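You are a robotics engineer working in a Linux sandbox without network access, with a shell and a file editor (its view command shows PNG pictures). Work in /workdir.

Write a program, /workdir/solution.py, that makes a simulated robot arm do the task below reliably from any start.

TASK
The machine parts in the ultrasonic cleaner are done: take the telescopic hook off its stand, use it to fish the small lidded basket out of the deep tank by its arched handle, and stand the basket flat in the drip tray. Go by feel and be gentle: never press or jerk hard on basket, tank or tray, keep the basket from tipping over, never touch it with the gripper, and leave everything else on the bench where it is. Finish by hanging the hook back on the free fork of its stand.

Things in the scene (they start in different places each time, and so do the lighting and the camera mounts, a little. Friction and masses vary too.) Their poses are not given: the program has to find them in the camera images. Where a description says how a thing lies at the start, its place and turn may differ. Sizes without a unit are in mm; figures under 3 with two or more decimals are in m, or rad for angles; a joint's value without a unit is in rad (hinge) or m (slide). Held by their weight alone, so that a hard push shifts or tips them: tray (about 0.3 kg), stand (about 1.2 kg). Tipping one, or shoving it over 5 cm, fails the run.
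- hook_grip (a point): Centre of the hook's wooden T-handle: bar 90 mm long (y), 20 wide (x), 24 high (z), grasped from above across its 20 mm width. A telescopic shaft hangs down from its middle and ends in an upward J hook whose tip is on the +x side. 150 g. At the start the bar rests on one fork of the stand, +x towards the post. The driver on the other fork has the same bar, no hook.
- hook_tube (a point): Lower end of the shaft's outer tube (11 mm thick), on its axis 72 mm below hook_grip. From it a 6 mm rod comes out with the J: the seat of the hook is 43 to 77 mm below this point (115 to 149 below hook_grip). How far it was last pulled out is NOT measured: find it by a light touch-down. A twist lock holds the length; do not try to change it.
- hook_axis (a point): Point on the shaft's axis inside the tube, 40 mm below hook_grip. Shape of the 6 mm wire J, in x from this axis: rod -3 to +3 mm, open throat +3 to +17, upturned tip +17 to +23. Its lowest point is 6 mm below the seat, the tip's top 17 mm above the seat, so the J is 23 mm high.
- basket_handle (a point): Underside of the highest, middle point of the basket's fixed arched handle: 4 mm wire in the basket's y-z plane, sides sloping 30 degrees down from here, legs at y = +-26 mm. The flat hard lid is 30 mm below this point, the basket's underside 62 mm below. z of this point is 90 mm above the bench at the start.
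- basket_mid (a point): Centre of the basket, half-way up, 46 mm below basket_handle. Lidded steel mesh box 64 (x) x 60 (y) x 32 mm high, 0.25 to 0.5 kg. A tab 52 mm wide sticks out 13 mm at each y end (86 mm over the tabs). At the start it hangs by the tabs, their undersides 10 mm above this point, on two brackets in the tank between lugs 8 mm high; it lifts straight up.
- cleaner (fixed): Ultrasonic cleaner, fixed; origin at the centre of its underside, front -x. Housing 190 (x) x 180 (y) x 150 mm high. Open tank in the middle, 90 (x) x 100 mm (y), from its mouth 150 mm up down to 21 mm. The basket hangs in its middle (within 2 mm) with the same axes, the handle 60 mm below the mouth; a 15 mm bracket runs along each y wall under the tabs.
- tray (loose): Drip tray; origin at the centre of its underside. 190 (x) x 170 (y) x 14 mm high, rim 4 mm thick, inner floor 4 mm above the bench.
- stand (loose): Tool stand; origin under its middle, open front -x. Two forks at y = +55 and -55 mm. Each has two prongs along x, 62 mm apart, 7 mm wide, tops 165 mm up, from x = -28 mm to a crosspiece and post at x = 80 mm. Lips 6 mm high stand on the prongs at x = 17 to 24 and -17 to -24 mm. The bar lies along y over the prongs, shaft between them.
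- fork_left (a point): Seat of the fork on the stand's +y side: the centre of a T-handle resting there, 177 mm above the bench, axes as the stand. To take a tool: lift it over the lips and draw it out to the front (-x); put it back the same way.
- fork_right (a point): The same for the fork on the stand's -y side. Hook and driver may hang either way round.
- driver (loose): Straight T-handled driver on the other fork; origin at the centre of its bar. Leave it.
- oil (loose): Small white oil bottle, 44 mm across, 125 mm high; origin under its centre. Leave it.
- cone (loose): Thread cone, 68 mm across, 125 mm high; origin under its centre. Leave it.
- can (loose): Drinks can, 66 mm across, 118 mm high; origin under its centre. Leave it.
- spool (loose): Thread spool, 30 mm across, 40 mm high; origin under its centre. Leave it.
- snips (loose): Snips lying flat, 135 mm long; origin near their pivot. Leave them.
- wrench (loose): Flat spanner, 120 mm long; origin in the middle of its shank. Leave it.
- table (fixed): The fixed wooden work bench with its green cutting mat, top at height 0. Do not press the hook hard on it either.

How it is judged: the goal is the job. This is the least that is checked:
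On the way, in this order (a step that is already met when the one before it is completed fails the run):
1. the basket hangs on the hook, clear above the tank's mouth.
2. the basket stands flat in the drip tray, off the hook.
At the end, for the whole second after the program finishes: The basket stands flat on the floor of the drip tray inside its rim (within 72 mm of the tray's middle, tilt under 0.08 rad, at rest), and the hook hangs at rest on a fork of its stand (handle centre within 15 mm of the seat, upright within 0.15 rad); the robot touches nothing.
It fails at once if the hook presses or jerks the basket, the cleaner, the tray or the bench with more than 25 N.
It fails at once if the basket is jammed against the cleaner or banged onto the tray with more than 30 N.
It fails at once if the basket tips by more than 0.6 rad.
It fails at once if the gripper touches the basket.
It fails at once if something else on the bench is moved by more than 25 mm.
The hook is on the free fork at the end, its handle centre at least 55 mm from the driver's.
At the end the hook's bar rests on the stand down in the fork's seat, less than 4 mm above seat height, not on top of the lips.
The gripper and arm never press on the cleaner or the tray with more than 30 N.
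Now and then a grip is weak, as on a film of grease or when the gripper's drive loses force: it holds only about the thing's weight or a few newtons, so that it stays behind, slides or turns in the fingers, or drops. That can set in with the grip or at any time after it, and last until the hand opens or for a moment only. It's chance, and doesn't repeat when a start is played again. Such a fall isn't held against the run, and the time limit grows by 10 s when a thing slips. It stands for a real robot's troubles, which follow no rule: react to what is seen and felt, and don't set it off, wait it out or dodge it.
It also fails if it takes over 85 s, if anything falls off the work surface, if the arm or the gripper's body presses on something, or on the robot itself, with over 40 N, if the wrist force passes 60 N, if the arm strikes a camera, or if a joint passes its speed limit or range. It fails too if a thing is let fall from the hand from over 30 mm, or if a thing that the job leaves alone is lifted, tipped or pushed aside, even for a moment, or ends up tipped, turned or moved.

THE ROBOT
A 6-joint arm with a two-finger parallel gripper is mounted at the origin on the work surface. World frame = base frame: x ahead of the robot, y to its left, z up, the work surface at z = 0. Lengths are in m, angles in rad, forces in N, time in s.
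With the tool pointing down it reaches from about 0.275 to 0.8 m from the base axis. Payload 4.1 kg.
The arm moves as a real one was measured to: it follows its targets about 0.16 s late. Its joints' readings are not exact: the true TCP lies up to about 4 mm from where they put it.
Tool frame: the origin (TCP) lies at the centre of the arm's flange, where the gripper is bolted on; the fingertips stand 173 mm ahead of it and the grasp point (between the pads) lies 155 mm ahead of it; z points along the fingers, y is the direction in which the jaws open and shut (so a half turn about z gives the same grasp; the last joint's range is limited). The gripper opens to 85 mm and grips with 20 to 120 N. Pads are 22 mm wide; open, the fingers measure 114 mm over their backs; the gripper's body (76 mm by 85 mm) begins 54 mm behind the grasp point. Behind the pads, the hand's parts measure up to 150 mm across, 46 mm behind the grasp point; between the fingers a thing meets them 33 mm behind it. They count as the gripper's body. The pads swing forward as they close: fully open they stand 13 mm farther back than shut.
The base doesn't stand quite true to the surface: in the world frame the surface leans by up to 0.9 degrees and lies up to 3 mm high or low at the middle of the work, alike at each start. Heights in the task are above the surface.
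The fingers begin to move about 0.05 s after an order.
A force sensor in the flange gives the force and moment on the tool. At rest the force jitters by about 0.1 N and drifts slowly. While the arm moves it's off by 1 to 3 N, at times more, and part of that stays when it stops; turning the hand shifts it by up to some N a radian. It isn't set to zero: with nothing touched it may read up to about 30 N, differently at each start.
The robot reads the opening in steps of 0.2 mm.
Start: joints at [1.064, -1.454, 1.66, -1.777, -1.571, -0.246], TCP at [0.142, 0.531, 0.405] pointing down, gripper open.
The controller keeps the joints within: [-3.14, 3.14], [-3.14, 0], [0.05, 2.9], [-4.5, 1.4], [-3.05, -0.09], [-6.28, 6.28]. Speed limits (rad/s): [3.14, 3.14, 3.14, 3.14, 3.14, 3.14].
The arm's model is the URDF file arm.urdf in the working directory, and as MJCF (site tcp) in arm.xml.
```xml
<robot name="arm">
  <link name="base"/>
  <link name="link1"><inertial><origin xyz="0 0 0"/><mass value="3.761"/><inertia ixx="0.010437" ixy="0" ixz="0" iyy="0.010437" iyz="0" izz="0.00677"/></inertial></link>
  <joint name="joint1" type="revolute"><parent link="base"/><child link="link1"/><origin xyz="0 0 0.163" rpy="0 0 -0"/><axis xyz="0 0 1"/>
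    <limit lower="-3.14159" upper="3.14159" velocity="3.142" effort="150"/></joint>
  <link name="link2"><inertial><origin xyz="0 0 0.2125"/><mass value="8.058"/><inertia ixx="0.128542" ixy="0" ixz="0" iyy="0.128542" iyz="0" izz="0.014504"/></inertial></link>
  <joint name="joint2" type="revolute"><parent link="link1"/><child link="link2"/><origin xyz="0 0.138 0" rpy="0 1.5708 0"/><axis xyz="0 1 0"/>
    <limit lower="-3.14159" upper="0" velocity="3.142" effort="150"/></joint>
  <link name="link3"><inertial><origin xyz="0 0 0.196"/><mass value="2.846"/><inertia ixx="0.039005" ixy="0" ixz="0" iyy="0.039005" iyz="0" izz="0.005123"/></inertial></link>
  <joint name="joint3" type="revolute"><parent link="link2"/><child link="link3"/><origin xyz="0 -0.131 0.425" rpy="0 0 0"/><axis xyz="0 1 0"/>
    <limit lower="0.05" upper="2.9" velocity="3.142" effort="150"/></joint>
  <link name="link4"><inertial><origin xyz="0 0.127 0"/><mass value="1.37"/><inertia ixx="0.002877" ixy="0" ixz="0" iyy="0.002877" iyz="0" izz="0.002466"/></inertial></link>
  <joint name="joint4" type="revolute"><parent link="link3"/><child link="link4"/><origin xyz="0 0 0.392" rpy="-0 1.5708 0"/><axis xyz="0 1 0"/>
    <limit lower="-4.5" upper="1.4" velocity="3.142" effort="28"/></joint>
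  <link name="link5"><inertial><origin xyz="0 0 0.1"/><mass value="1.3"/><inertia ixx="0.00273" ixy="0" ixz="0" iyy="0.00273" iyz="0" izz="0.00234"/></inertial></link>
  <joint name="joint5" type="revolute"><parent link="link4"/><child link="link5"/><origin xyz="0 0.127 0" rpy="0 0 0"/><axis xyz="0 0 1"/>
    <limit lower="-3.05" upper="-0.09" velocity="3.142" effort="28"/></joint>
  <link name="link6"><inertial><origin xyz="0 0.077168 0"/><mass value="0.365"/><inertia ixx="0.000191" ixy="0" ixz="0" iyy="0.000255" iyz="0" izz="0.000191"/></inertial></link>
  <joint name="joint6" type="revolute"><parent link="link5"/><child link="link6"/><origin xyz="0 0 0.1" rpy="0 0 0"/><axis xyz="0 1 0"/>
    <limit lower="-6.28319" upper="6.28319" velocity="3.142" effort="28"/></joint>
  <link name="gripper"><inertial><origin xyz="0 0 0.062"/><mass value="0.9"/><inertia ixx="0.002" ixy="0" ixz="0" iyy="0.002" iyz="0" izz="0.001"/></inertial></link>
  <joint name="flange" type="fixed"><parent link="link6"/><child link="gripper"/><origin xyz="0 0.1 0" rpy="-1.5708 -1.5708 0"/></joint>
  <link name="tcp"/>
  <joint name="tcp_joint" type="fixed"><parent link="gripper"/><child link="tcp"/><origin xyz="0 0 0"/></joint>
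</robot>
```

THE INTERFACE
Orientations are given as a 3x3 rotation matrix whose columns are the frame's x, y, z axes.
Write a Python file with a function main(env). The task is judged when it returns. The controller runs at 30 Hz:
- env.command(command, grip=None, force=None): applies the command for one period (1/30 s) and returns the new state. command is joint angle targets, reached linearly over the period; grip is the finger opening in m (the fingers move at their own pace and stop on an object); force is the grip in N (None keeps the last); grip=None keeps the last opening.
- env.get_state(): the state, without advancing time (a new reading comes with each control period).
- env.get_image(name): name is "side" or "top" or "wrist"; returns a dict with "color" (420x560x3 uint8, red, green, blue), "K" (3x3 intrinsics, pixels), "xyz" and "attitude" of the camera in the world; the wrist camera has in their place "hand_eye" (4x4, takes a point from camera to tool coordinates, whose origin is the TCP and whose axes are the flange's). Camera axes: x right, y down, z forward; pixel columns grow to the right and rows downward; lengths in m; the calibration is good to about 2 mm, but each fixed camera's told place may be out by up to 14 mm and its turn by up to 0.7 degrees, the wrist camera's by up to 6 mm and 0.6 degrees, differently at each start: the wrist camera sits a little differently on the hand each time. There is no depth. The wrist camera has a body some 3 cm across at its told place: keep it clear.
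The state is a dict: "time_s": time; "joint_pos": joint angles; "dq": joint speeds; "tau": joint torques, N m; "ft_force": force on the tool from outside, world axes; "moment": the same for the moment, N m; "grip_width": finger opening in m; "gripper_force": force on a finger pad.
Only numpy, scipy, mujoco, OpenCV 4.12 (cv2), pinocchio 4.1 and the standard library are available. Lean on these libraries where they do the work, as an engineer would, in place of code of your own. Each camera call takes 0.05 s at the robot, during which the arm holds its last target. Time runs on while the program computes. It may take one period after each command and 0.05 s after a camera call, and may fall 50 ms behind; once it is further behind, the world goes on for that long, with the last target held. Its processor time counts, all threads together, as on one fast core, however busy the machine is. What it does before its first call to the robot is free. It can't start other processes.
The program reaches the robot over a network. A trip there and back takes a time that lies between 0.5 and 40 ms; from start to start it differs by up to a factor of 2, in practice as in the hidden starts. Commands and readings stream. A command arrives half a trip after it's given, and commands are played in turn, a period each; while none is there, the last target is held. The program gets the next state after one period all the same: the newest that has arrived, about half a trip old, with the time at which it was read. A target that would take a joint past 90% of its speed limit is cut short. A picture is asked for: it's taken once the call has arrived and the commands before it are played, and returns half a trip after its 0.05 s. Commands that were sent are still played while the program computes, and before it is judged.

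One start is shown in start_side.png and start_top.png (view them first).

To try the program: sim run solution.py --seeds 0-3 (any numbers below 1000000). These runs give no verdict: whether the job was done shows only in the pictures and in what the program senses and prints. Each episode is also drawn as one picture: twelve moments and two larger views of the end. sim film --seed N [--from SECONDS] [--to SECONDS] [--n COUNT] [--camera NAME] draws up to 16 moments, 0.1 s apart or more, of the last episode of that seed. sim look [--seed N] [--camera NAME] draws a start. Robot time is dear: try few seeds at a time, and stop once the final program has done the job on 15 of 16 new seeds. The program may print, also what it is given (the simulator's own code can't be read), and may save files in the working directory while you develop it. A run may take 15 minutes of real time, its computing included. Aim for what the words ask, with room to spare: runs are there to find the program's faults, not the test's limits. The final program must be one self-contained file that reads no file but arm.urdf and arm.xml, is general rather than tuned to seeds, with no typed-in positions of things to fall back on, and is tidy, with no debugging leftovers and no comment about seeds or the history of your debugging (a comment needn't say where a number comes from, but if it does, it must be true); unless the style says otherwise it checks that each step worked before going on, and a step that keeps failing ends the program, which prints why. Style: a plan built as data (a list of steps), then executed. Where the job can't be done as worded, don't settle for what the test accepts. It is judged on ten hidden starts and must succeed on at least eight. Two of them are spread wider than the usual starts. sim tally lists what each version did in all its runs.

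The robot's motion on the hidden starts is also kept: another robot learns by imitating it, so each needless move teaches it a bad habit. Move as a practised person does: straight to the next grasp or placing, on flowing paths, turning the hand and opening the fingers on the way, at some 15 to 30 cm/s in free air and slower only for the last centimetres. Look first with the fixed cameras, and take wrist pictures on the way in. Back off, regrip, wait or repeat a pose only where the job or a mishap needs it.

View /workdir/start_side.png

View /workdir/start_top.png

```bash
cd /workdir; ls -la; cat arm.xml; sim --help; nproc; python -V
```

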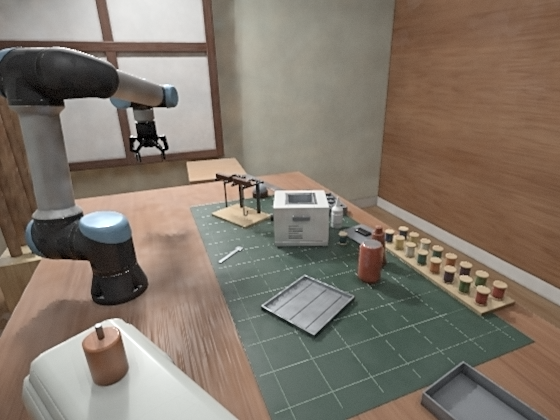

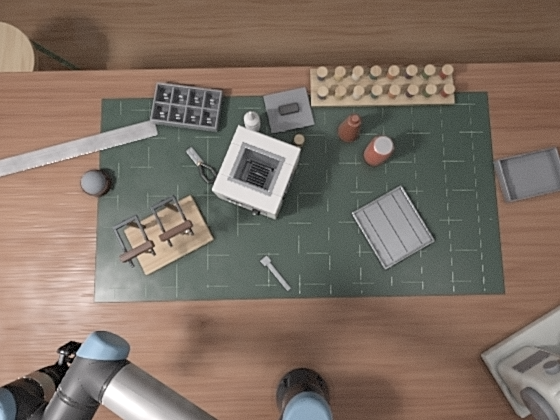

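```text
total 688
drwxr-xr-x  3 agent agent   4096 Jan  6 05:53 .
drwxr-xr-x 23 root  root    4096 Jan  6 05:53 ..
-rw-r--r--  1 agent agent   2848 Jan  1  1970 arm.urdf
-rw-r--r--  1 agent agent   1903 Jan  1  1970 arm.xml
drwxr-xr-x  2 agent agent   4096 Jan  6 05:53 pics
-rw-r--r--  1 agent agent 322157 Jan  1  1970 start_side.png
-rw-r--r--  1 agent agent 358926 Jan  1  1970 start_top.png
<mujoco model="arm">
  <compiler angle="radian" eulerseq="XYZ"/>
  <worldbody>
    <body name="link1" pos="0 0 0.163" euler="0 0 -0">
      <joint name="joint1" axis="0 0 1" range="-3.14159 3.14159" armature="2.92"/>
      <inertial pos="0 0 0" mass="3.761" fullinertia="0.010437 0.010437 0.00677 0 0 0"/>
      <body name="link2" pos="0 0.138 0" euler="0 1.5708 0">
        <joint name="joint2" axis="0 1 0" range="-3.14159 0" armature="2.92"/>
        <inertial pos="0 0 0.2125" mass="8.058" fullinertia="0.128542 0.128542 0.014504 0 0 0"/>
        <body name="link3" pos="0 -0.131 0.425" euler="0 0 0">
          <joint name="joint3" axis="0 1 0" range="0.05 2.9" armature="2.59"/>
          <inertial pos="0 0 0.196" mass="2.846" fullinertia="0.039005 0.039005 0.005123 0 0 0"/>
          <body name="link4" pos="0 0 0.392" euler="-0 1.5708 0">
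            <joint name="joint4" axis="0 1 0" range="-4.5 1.4" armature="0.302"/>
            <inertial pos="0 0.127 0" mass="1.37" fullinertia="0.002877 0.002877 0.002466 0 0 0"/>
            <body name="link5" pos="0 0.127 0" euler="0 0 0">
              <joint name="joint5" axis="0 0 1" range="-3.05 -0.09" armature="0.297"/>
              <inertial pos="0 0 0.1" mass="1.3" fullinertia="0.00273 0.00273 0.00234 0 0 0"/>
              <body name="link6" pos="0 0 0.1" euler="0 0 0">
                <joint name="joint6" axis="0 1 0" range="-6.28319 6.28319" armature="0.292"/>
                <inertial pos="0 0.077168 0" mass="0.365" fullinertia="0.000191 0.000255 0.000191 0 0 0"/>
                <body name="gripper" pos="0 0.1 0" euler="-1.5708 -1.5708 0">
                  <inertial pos="0 0 0.062" mass="0.9" diaginertia="0.002 0.002 0.001"/>
                  <site name="tcp" pos="0 0 0"/>
                </body>
              </body>
            </body>
          </body>
        </body>
      </body>
    </body>
  </worldbody>
</mujoco>usage: sim [-h] {run,look,film,tally} ...

positional arguments:
  {run,look,film,tally}

options:
  -h, --help            show this help message and exit
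4
Python 3.13.15
```

```bash
cd /workdir; for c in run look film tally; do sim $c --help; done; ls pics; sim tally; python -c "import matplotlib" ; python -c "import PIL"
```

```text
usage: sim run [-h] [--seeds SEEDS] [--film] program

positional arguments:
  program

options:
  -h, --help     show this help message and exit
  --seeds SEEDS
  --film
usage: sim look [-h] [--seed SEED] [--camera CAMERA]

options:
  -h, --help       show this help message and exit
  --seed SEED
  --camera CAMERA
usage: sim film [-h] [--seed SEED] [--from START] [--to STOP] [--n N]
                [--camera CAMERA]

options:
  -h, --help       show this help message and exit
  --seed SEED
  --from START
  --to STOP
  --n N
  --camera CAMERA
usage: sim tally [-h] [program]

positional arguments:
  program

options:
  -h, --help  show this help message and exit
no runs yet
Traceback (most recent call last):
  File "<string>", line 1, in <module>
    import matplotlib
ModuleNotFoundError: No module named 'matplotlib'
```

```bash
cd /workdir; mkdir -p dev data; cat > dev/cap.py <<'E'
import pickle, os, glob, numpy as np
def main(env):
    d={n:env.get_image(n) for n in ("top","side","wrist")}
    d['state']=env.get_state()
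    n=len(glob.glob('data/cap_*.pkl'))
    tag=int(abs(d['top']['xyz'][0])*1e7)
    pickle.dump(d,open(f'data/cap_{tag}.pkl','wb'))
    print('tag',tag)
    np.set_printoptions(precision=4,suppress=True)
    for k in ("top","side","wrist"):
        print(k,{a:b for a,b in d[k].items() if a!='color'})
    print(d['state'])
E
time sim run dev/cap.py --seeds 0-1; ls data pics; sim look --seed 2; ls pics
```

```text
seed 0: ran (1.52 s)
  peaks (forces smoothed over 0.04 s; joint_speed as a share of its limit): {'wrist_N': 0.02, 'joint_speed': 0.0}
  printed:
    tag 3853351
    top {'K': array([[425.9759,   0.    , 281.8041],
           [  0.    , 425.9759, 204.155 ],
           [  0.    ,   0.    ,   1.    ]]), 'xyz': array([0.3853, 0.0349, 1.2602]), 'attitude': array([[-0.013 , -0.9916,  0.1287],
           [-0.9999,  0.0123, -0.0067],
           [ 0.0051, -0.1287, -0.9917]])}
    side {'K': array([[342.6246,   0.    , 284.1929],
           [  0.    , 342.6246, 211.0475],
           [  0.    ,   0.    ,   1.    ]]), 'xyz': array([ 0.1517, -0.9701,  0.5477]), 'attitude': array([[ 0.9368, -0.12  ,  0.3286],
           [-0.3497, -0.3511,  0.8686],
           [ 0.0111, -0.9286, -0.3709]])}
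    wrist {'K': array([[458.9237,   0.    , 280.0206],
           [  0.    , 458.9237, 206.2317],
           [  0.    ,   0.    ,   1.    ]]), 'hand_eye': array([[ 0.0002, -0.9575, -0.2886,  0.0737],
           [ 1.    , -0.0001,  0.0011, -0.0181],
           [-0.0011, -0.2886,  0.9575,  0.0319],
           [ 0.    ,  0.    ,  0.    ,  1.    ]])}
    {'time_s': 0.2083, 'joint_pos': array([ 1.0639, -1.4535,  1.66  , -1.7773, -1.5708, -0.2461]), 'dq': array([ 0.0007,  0.0003, -0.0002,  0.    , -0.0004, -0.0002]), 'tau': array([  0.2297, -27.8876, -22.6555,  -2.4913,   0.0161,   0.0037]), 'ft_force': array([  9.7665,  18.5311, -30.9403]), 'moment': array([ 0.4856, -0.593 , -0.1981]), 'gripper_force': 0.0, 'grip_width': 0.085428}
seed 1: ran (1.52 s)
  peaks (forces smoothed over 0.04 s; joint_speed as a share of its limit): {'wrist_N': 0.02, 'joint_speed': 0.0}
  printed:
    tag 3578224
    top {'K': array([[425.9759,   0.    , 281.8041],
           [  0.    , 425.9759, 204.155 ],
           [  0.    ,   0.    ,   1.    ]]), 'xyz': array([0.3578, 0.0485, 1.2746]), 'attitude': array([[-0.0197, -0.9902,  0.1385],
           [-0.9998,  0.0202,  0.0022],
           [-0.0049, -0.1384, -0.9904]])}
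    side {'K': array([[342.6246,   0.    , 284.1929],
           [  0.    , 342.6246, 211.0475],
           [  0.    ,   0.    ,   1.    ]]), 'xyz': array([ 0.1514, -0.9566,  0.563 ]), 'attitude': array([[ 0.931 , -0.1574,  0.3293],
           [-0.3645, -0.354 ,  0.8613],
           [-0.019 , -0.9219, -0.387 ]])}
    wrist {'K': array([[458.9237,   0.    , 280.0206],
           [  0.    , 458.9237, 206.2317],
           [  0.    ,   0.    ,   1.    ]]), 'hand_eye': array([[ 0.0002, -0.9575, -0.2886,  0.0737],
           [ 1.    , -0.0001,  0.0011, -0.0181],
           [-0.0011, -0.2886,  0.9575,  0.0319],
           [ 0.    ,  0.    ,  0.    ,  1.    ]])}
    {'time_s': 0.2167, 'joint_pos': array([ 1.0639, -1.4535,  1.66  , -1.7773, -1.5708, -0.2461]), 'dq': array([ 0.0005,  0.0002,  0.0004, -0.0012,  0.    , -0.0004]), 'tau': array([  0.2522, -27.8868, -22.635 ,  -2.5116,   0.0042,   0.0016]), 'ft_force': array([  2.6994, -17.7967,  -7.8125]), 'moment': array([-0.1966,  0.0577, -0.1895]), 'gripper_force': 0.0, 'grip_width': 0.085428}
2 run
data:
cap_3578224.pkl
cap_3853351.pkl

pics:
picture: /workdir/pics/look_1.png
look_1.png

real	0m8.722s
user	0m0.036s
sys	0m0.012s
```

```bash
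cd /workdir; sim run dev/cap.py --seeds 2-13 | grep -E "^seed|tag" | paste - - > tags.txt; cat tags.txt; mv data/cap_3853351.pkl data/s0.pkl; mv data/cap_3578224.pkl data/s1.pkl; awk '{gsub(":","",$2); system("mv data/cap_" $NF ".pkl data/s" $2 ".pkl")}' tags.txt; ls data; rm tags.txt
cat > dev/mont.py <<'E'
import pickle,cv2,numpy as np
for cam in ('top','side'):
    ims=[pickle.load(open(f'data/s{i}.pkl','rb'))[cam]['color'][:,:,::-1] for i in range(12)]
    cv2.imwrite(f'pics/m_{cam}.png',np.vstack([np.hstack(ims[i*3:i*3+3]) for i in range(4)]))
E
python dev/mont.py
```

View /workdir/pics/m_top.png

View /workdir/pics/m_side.png

```text
seed 2: ran (1.52 s)	    tag 3761546
seed 3: ran (1.51 s)	    tag 3882588
seed 4: ran (1.52 s)	    tag 3605196
seed 5: ran (1.52 s)	    tag 3720071
seed 6: ran (1.52 s)	    tag 3955724
seed 7: ran (1.52 s)	    tag 3527147
seed 8: ran (1.49 s)	    tag 3937314
seed 9: ran (1.52 s)	    tag 3773397
seed 10: ran (1.52 s)	    tag 3992960
seed 11: ran (1.51 s)	    tag 3644680
seed 12: ran (1.52 s)	    tag 3773960
seed 13: ran (1.52 s)	    tag 3960441
s0.pkl
s1.pkl
s10.pkl
s11.pkl
s12.pkl
s13.pkl
s2.pkl
s3.pkl
s4.pkl
s5.pkl
s6.pkl
s7.pkl
s8.pkl
s9.pkl
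```

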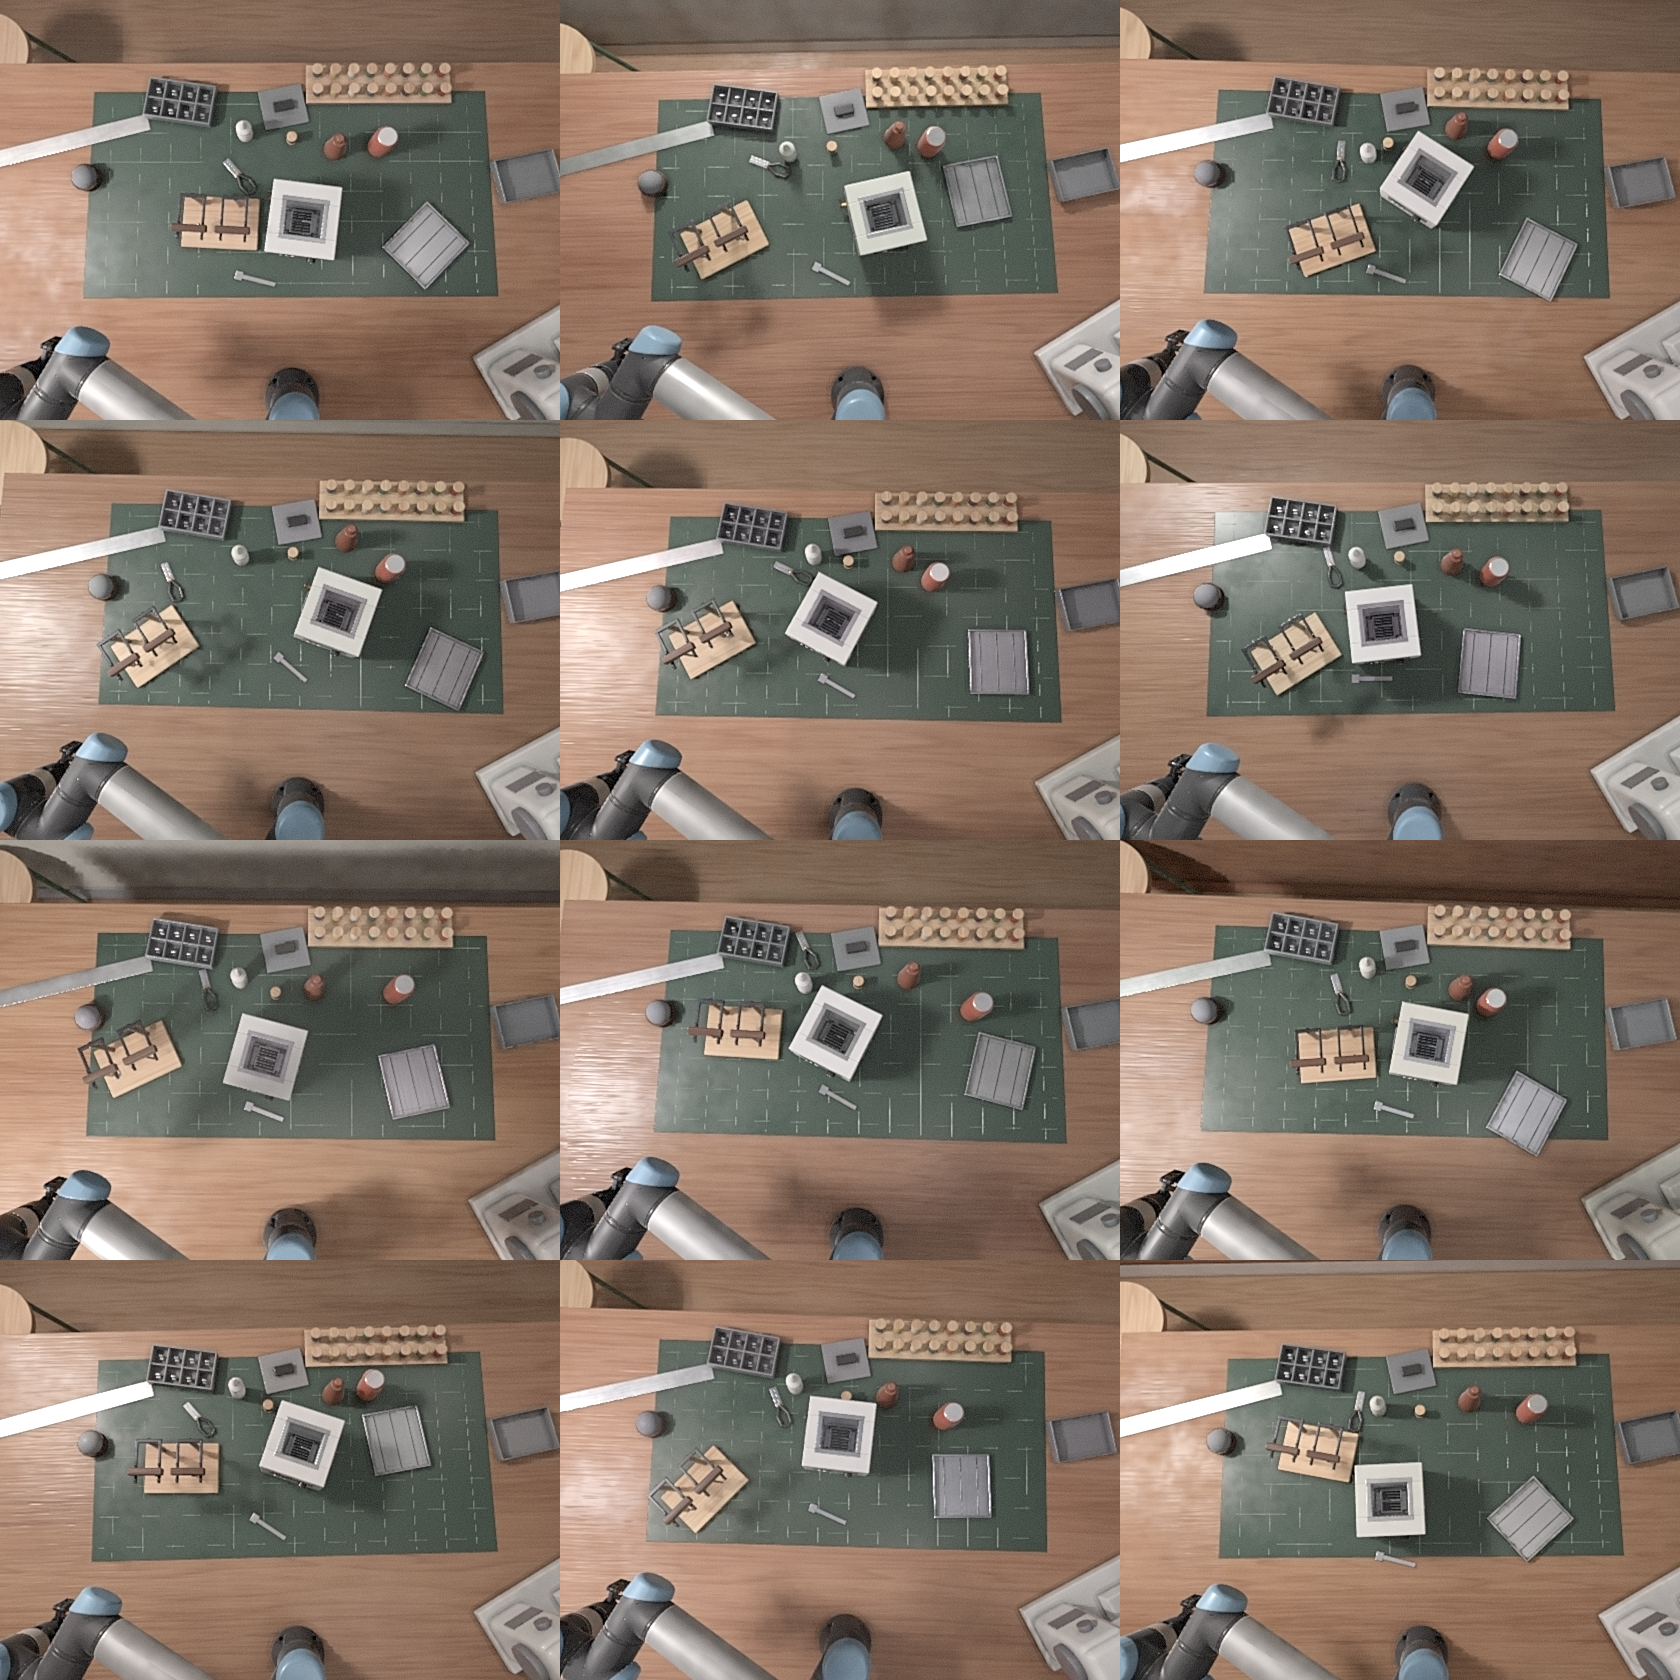

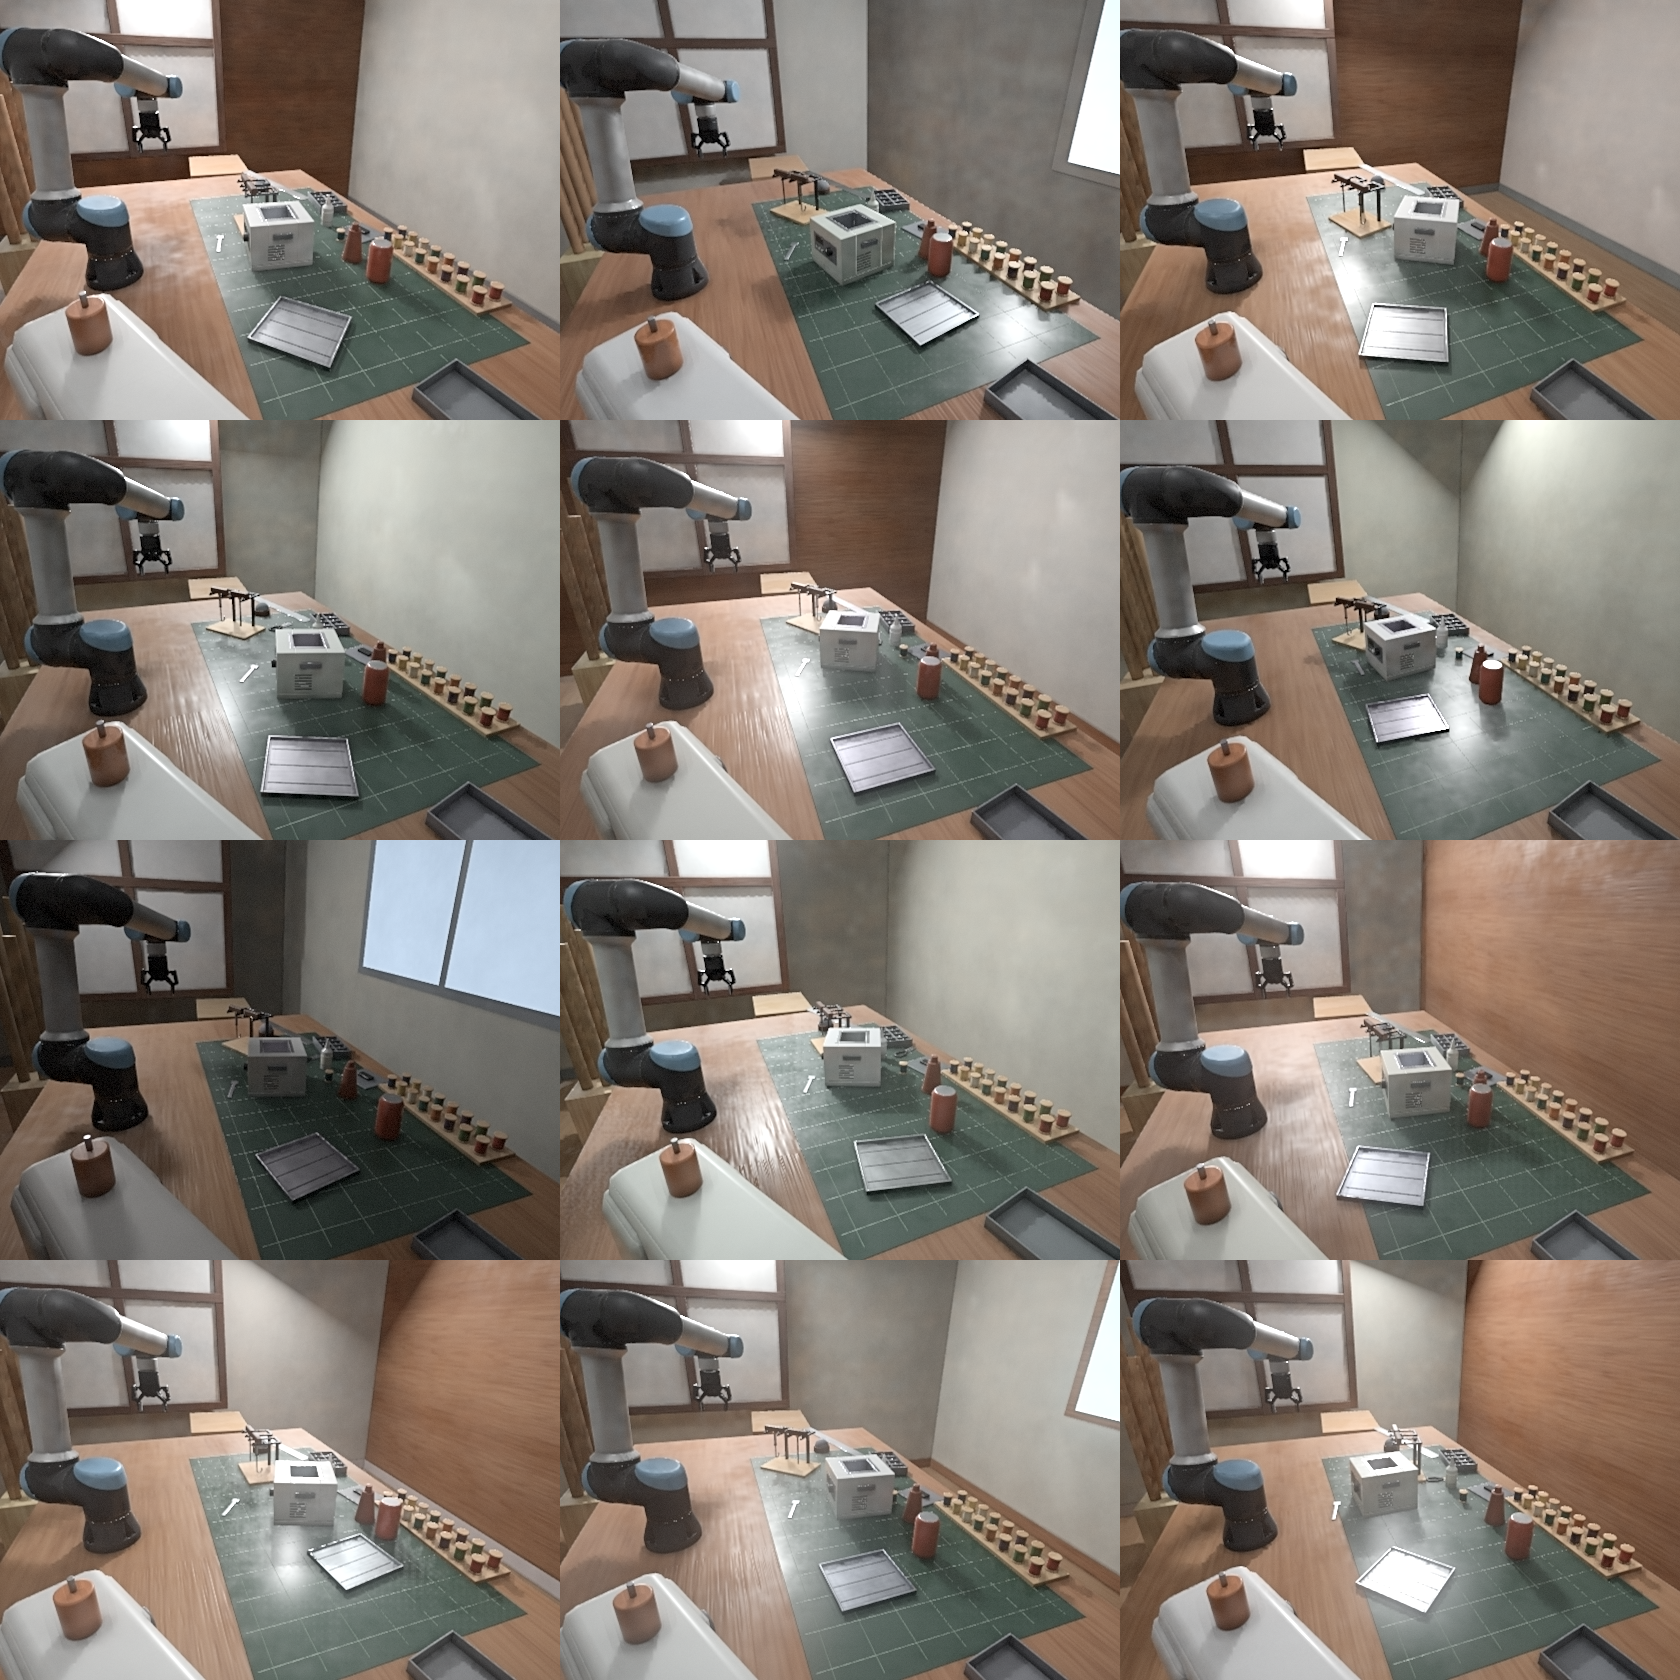

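```bash
cd /workdir; python - <<'E'
import pickle,cv2,numpy as np
L=lambda i:pickle.load(open(f'data/s{i}.pkl','rb'))
a=[cv2.resize(L(i)['top']['color'][130:310,70:480,::-1],None,fx=3.5,fy=3.5,interpolation=cv2.INTER_CUBIC) for i in (1,6)]
cv2.imwrite('pics/z.png',np.vstack(a))
cv2.imwrite('pics/w.png',np.hstack([L(i)['wrist']['color'][:,:,::-1] for i in (1,3,6)]))
E
```

View /workdir/pics/z.png

View /workdir/pics/w.png

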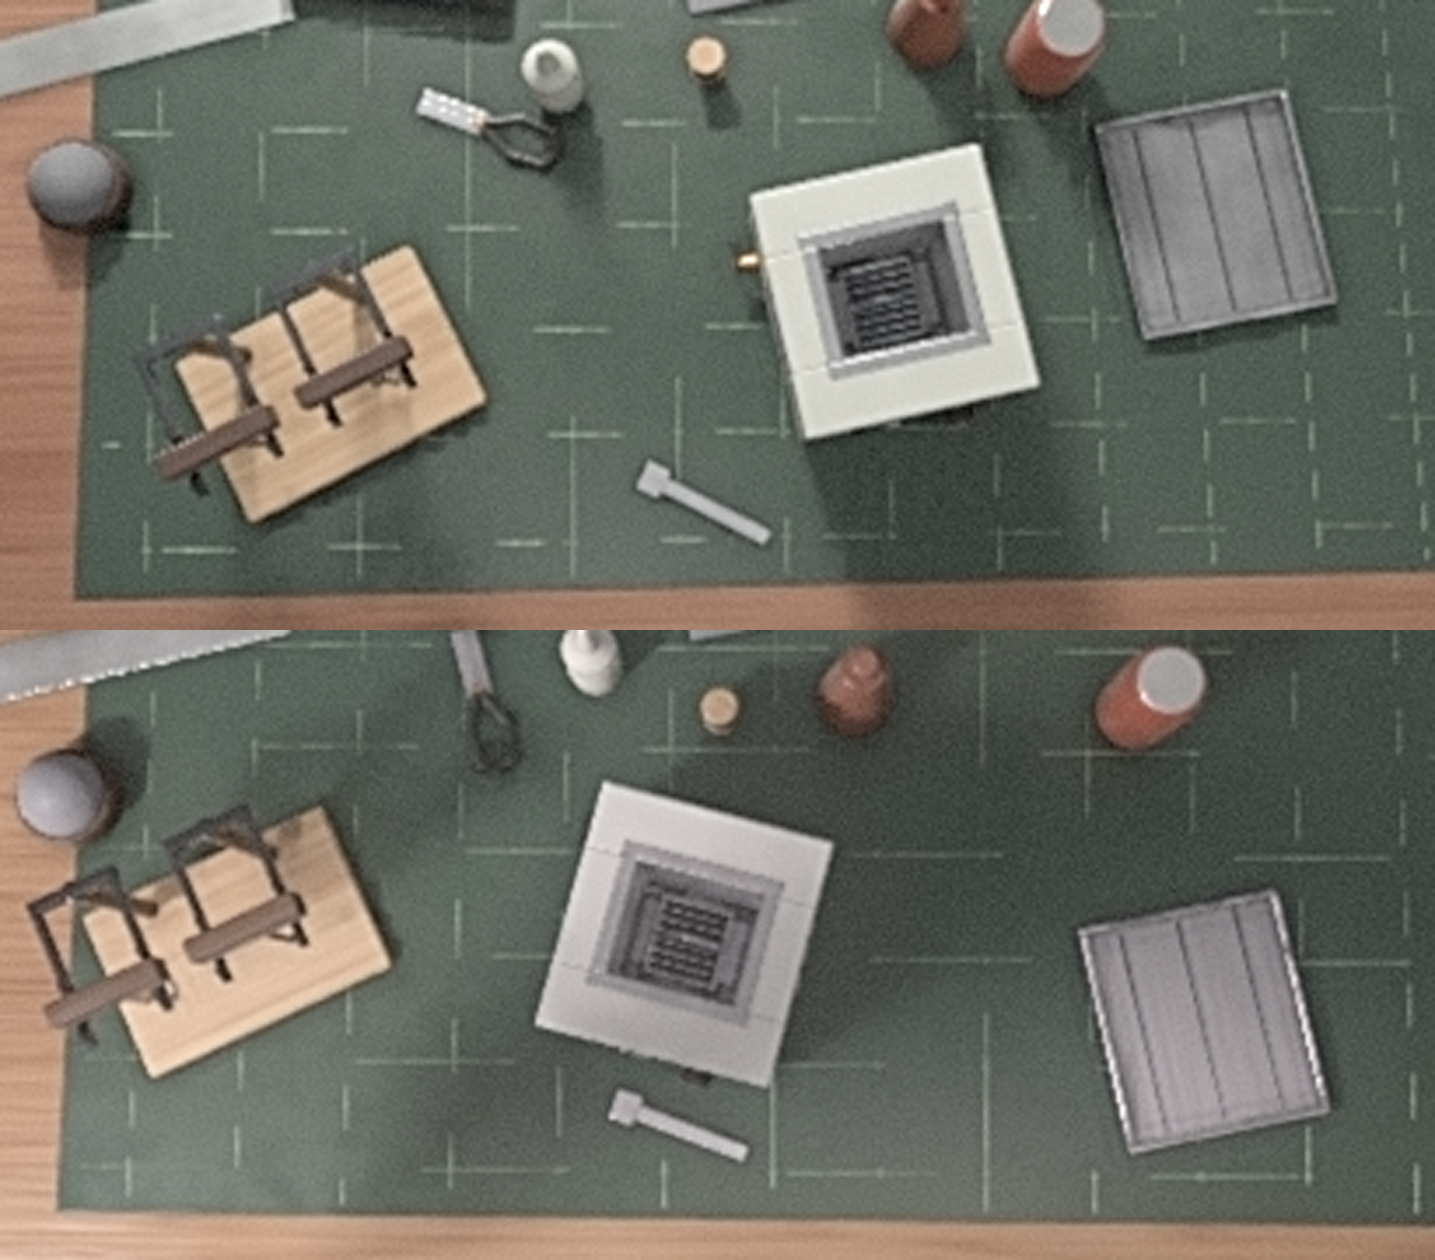

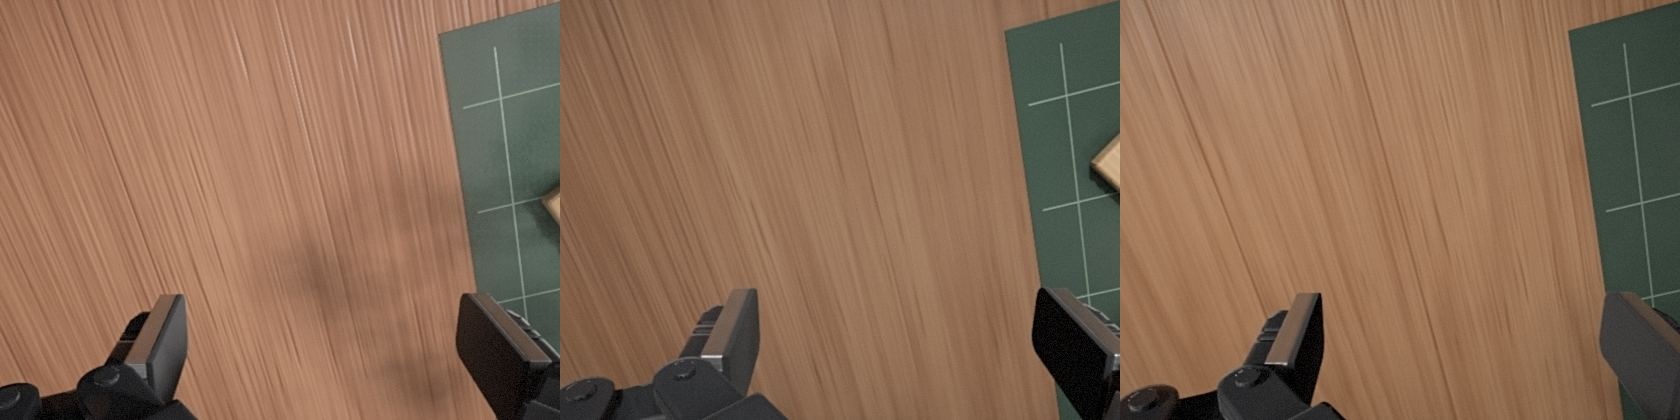

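```bash
cd /workdir; cat > dev/u.py <<'E'
import pickle,cv2,numpy as np
L=lambda i:pickle.load(open(f'data/s{i}.pkl','rb'))
def rect(im,z,x0,x1,y0,y1,res):
    R=im['attitude'];t=im['xyz'];K=im['K']
    A=np.array([[0,-res,x1],[-res,0,y1],[0,0,z]],float); A[:,2]-=t
    H=K@R.T@A
    return cv2.warpPerspective(im['color'],H,(int((y1-y0)/res),int((x1-x0)/res)),flags=cv2.INTER_CUBIC|cv2.WARP_INVERSE_MAP)
E
python - <<'E'
import sys; sys.path.insert(0,'dev')
from u import *
d=L(9)
a=[rect(d['top'],z,.3,.7,-.45,.55,.001)[:,:,::-1] for z in (.012,.15,.189)]
cv2.imwrite('pics/z.png',np.vstack(a))
cv2.imwrite('pics/w.png',np.vstack([cv2.resize(L(i)['wrist']['color'][270:,60:,::-1],None,fx=3,fy=3,interpolation=cv2.INTER_CUBIC) for i in (0,3,6)]))
for i in range(14): print(L(i)['wrist']['hand_eye'][:3,3])
E
```

View /workdir/pics/z.png

View /workdir/pics/w.png

```text
[ 0.07365724 -0.01808748  0.03190322]
[ 0.07365819 -0.01809403  0.03189646]
[ 0.07364738 -0.01810378  0.03188924]
[ 0.0736555  -0.01809232  0.03189884]
[ 0.07366158 -0.01809355  0.0318961 ]
[ 0.07364673 -0.01809967  0.03189357]
[ 0.07365841 -0.01809314  0.0318973 ]
[ 0.07366567 -0.01809776  0.03189083]
[ 0.07364891 -0.01810452  0.03188813]
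[ 0.07364584 -0.01809934  0.03189411]
[ 0.07365491 -0.0180912   0.03190009]
[ 0.07365378 -0.01810687  0.03188454]
[ 0.07365032 -0.01809302  0.03189939]
[ 0.07364487 -0.01810319  0.03189044]
```

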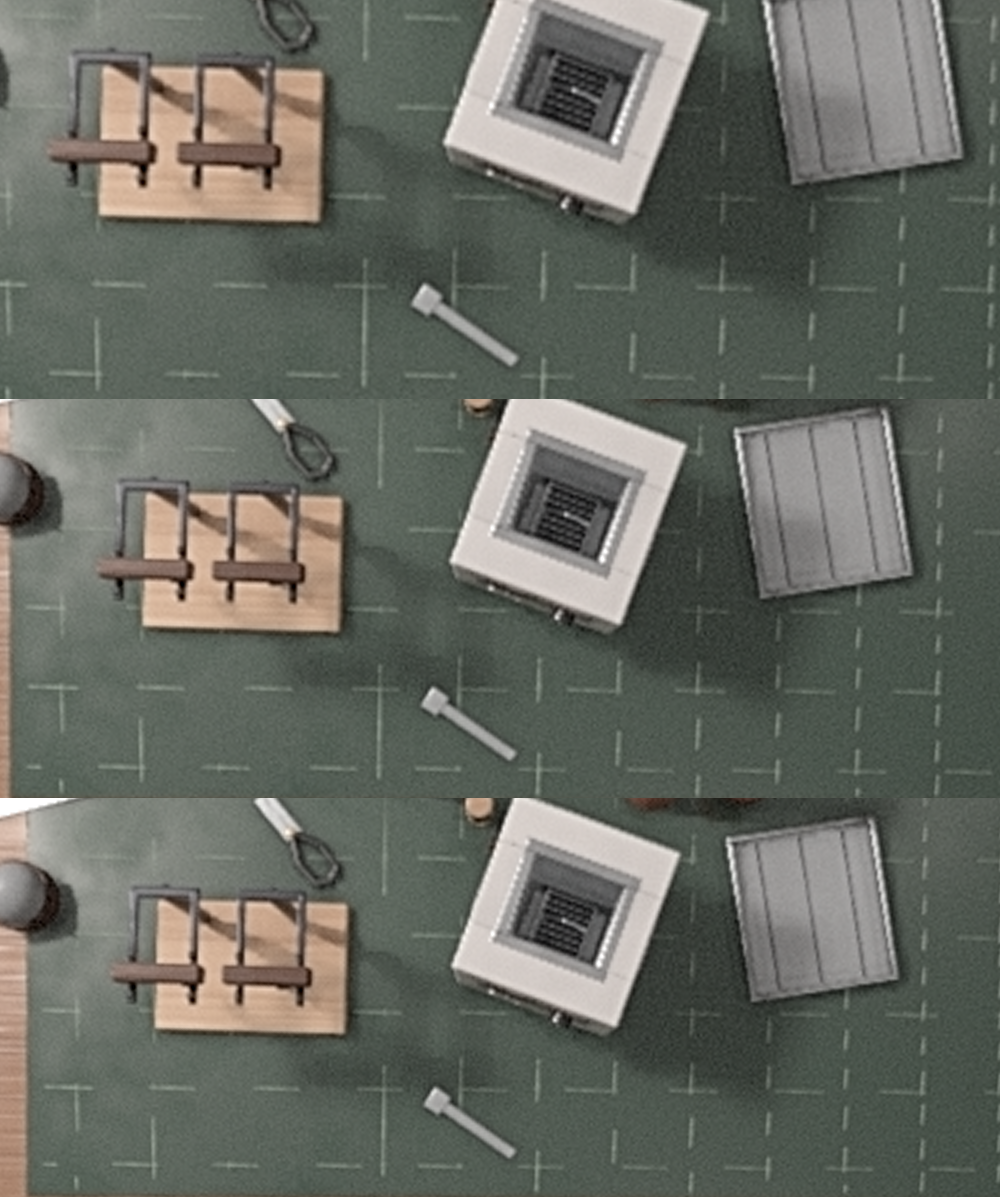

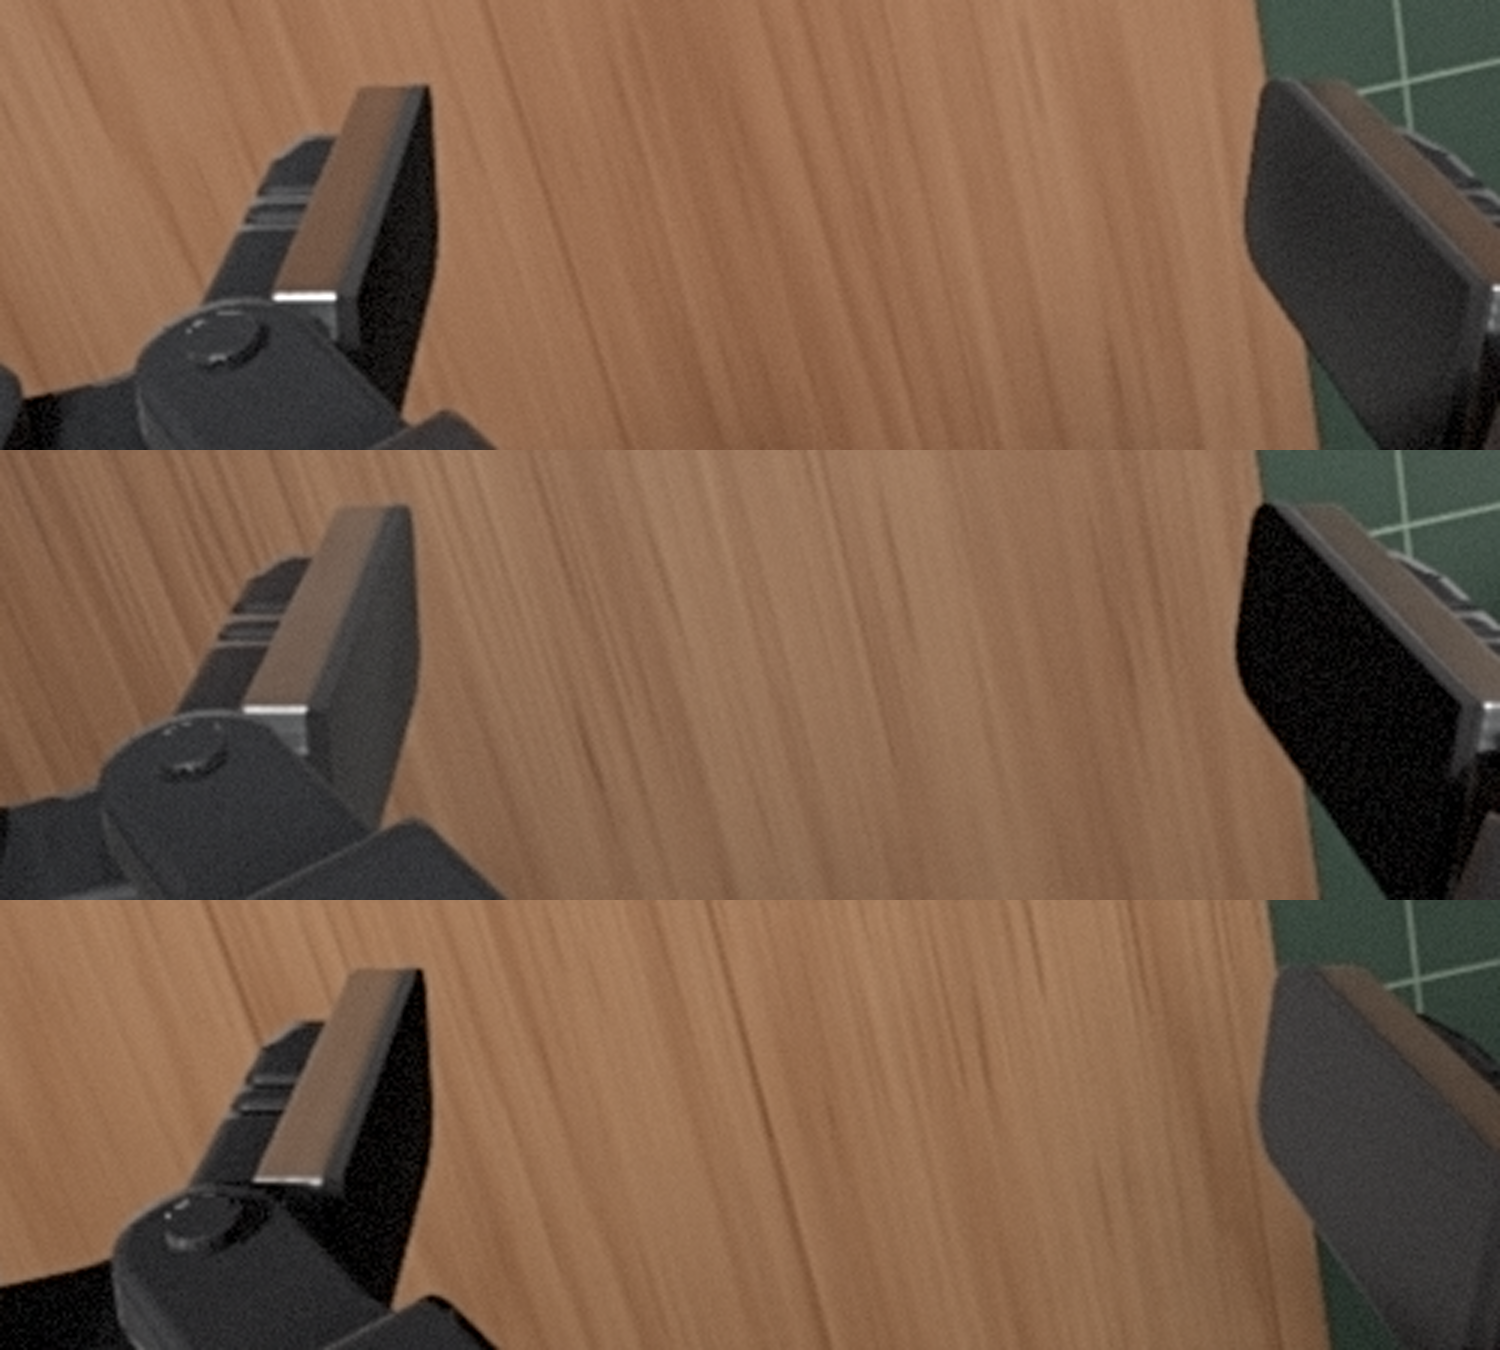

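```bash
cd /workdir; cat > dev/coarse.py <<'E'
import cv2,numpy as np,time
from u import *
cv2.setNumThreads(1)
def find_rects(im,z,sizes,res=.005,x0=.15,x1=.9,y0=-.75,y1=.75):
    R=im['attitude'];t=im['xyz'];K=im['K']
    A=np.array([[0,res,x0],[res,0,y0],[0,0,z]],float); A[:,2]-=t
    img=cv2.GaussianBlur(np.sqrt(im['color'].astype(np.float32)),(0,0),.9)
    P=cv2.warpPerspective(img,K@R.T@A,(int((y1-y0)/res),int((x1-x0)/res)),flags=cv2.INTER_LINEAR|cv2.WARP_INVERSE_MAP,borderMode=cv2.BORDER_REPLICATE)
    gx=cv2.Sobel(P,-1,0,1)/8; gy=cv2.Sobel(P,-1,1,0)/8
    a=(gx*gx-gy*gy).sum(2); b=2*(gx*gy).sum(2); m=(gx*gx+gy*gy).sum(2)+.3**2
    a/=m;b/=m
    out=[]
    for yaw in np.radians(np.arange(-90,90,5)):
        e=(a*np.float32(np.cos(2*yaw))+b*np.float32(np.sin(2*yaw)))
        n=int(np.hypot(*sizes[0])/2/res)+2
        k=np.zeros((2*n+1,2*n+1),np.float32); c,s=np.cos(yaw),np.sin(yaw);N=0
        for sx,sy in sizes:
            u=np.linspace(-.45,.45,25)
            for sg in (-.5,.5):
                for px,py,w in ((sg*sx+0*u,u*sy,1),(u*sx,sg*sy+0*u,-1)):
                    np.add.at(k,(np.rint((c*px-s*py)/res).astype(int)+n,np.rint((s*px+c*py)/res).astype(int)+n),w);N+=25
        S=cv2.filter2D(e,-1,k/N,borderType=cv2.BORDER_CONSTANT)
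        for _ in range(2):
            _,v,_,(j,i)=cv2.minMaxLoc(S); out.append((v,x0+i*res,y0+j*res,yaw)); S[max(i-15,0):i+15,max(j-15,0):j+15]=0
    out.sort(reverse=True); keep=[]
    for o in out:
        if all(np.hypot(o[1]-k[1],o[2]-k[2])>.05 for k in keep): keep.append(o)
    return np.array(keep[:2])
if __name__=='__main__':
  np.set_printoptions(precision=3,suppress=True,linewidth=200)
  for i in range(14):
    d=L(i);t=time.process_time()
    r=[find_rects(d['top'],z,s) for z,s in ((.012,[(.15,.22)]),(.15,[(.19,.18),(.09,.1)]),(.014,[(.19,.17)]))]
    print(i,*[f'{x[0]} {x[1][0]:.2f} |' for x in r],round(time.process_time()-t,2))
E
python dev/coarse.py
```

```text
0 [ 0.875  0.495  0.21  -0.087] 0.74 | [ 0.941  0.49  -0.025 -0.175] 0.53 | [ 0.961  0.425 -0.39  -0.785] 0.71 | 1.56
1 [0.802 0.44  0.405 0.436] 0.74 | [ 0.935  0.49  -0.06   0.175] 0.57 | [ 0.948  0.57  -0.355  0.175] 0.78 | 1.43
2 [0.849 0.445 0.235 0.349] 0.74 | [ 0.918  0.61  -0.035 -0.524] 0.47 | [ 0.878  0.395 -0.385 -0.436] 0.75 | 1.61
3 [0.789 0.45  0.43  0.611] 0.76 | [ 0.952  0.545 -0.1   -0.349] 0.43 | [ 0.854  0.4   -0.44  -0.436] 0.73 | 1.53
4 [0.793 0.495 0.44  0.524] 0.75 | [ 0.929  0.54   0.08  -0.524] 0.46 | [ 0.947  0.43  -0.41   0.   ] 0.80 | 1.81
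5 [0.787 0.455 0.34  0.524] 0.78 | [0.96  0.52  0.085 0.087] 0.45 | [ 0.886  0.41  -0.225 -0.087] 0.84 | 1.66
6 [0.797 0.495 0.45  0.436] 0.75 | [ 0.944  0.495  0.065 -0.262] 0.49 | [ 0.854  0.44  -0.37   0.175] 0.76 | 1.69
7 [ 0.78   0.57   0.35  -0.087] 0.76 | [ 0.955  0.555  0.07  -0.436] 0.47 | [ 0.87   0.48  -0.41  -0.262] 0.82 | 1.69
8 [0.861 0.505 0.205 0.087] 0.78 | [ 0.961  0.53  -0.055 -0.175] 0.51 | [ 0.931  0.345 -0.36  -0.524] 0.72 | 1.79
9 [0.798 0.56  0.34  0.   ] 0.80 | [ 0.959  0.595 -0.015 -0.349] 0.46 | [ 0.907  0.625 -0.315  0.175] 0.78 | 1.57
10 [0.74  0.605 0.015 1.484] 0.72 | [ 0.947  0.585  0.035 -0.087] 0.48 | [ 0.896  0.46  -0.33   0.   ] 0.84 | 1.42
11 [ 0.851  0.575  0.305 -0.175] 0.76 | [0.955 0.42  0.085 0.   ] 0.45 | [ 0.897  0.365 -0.325 -0.873] 0.78 | 1.59
12 [0.782 0.455 0.43  0.524] 0.74 | [ 0.925  0.59   0.155 -0.349] 0.57 | [ 0.943  0.415 -0.3    0.087] 0.73 | 1.49
13 [0.78 0.63 0.   0.96] 0.77 | [ 0.966  0.615  0.025 -0.611] 0.43 | [ 0.945  0.505 -0.295  0.611] 0.75 | 1.7
```

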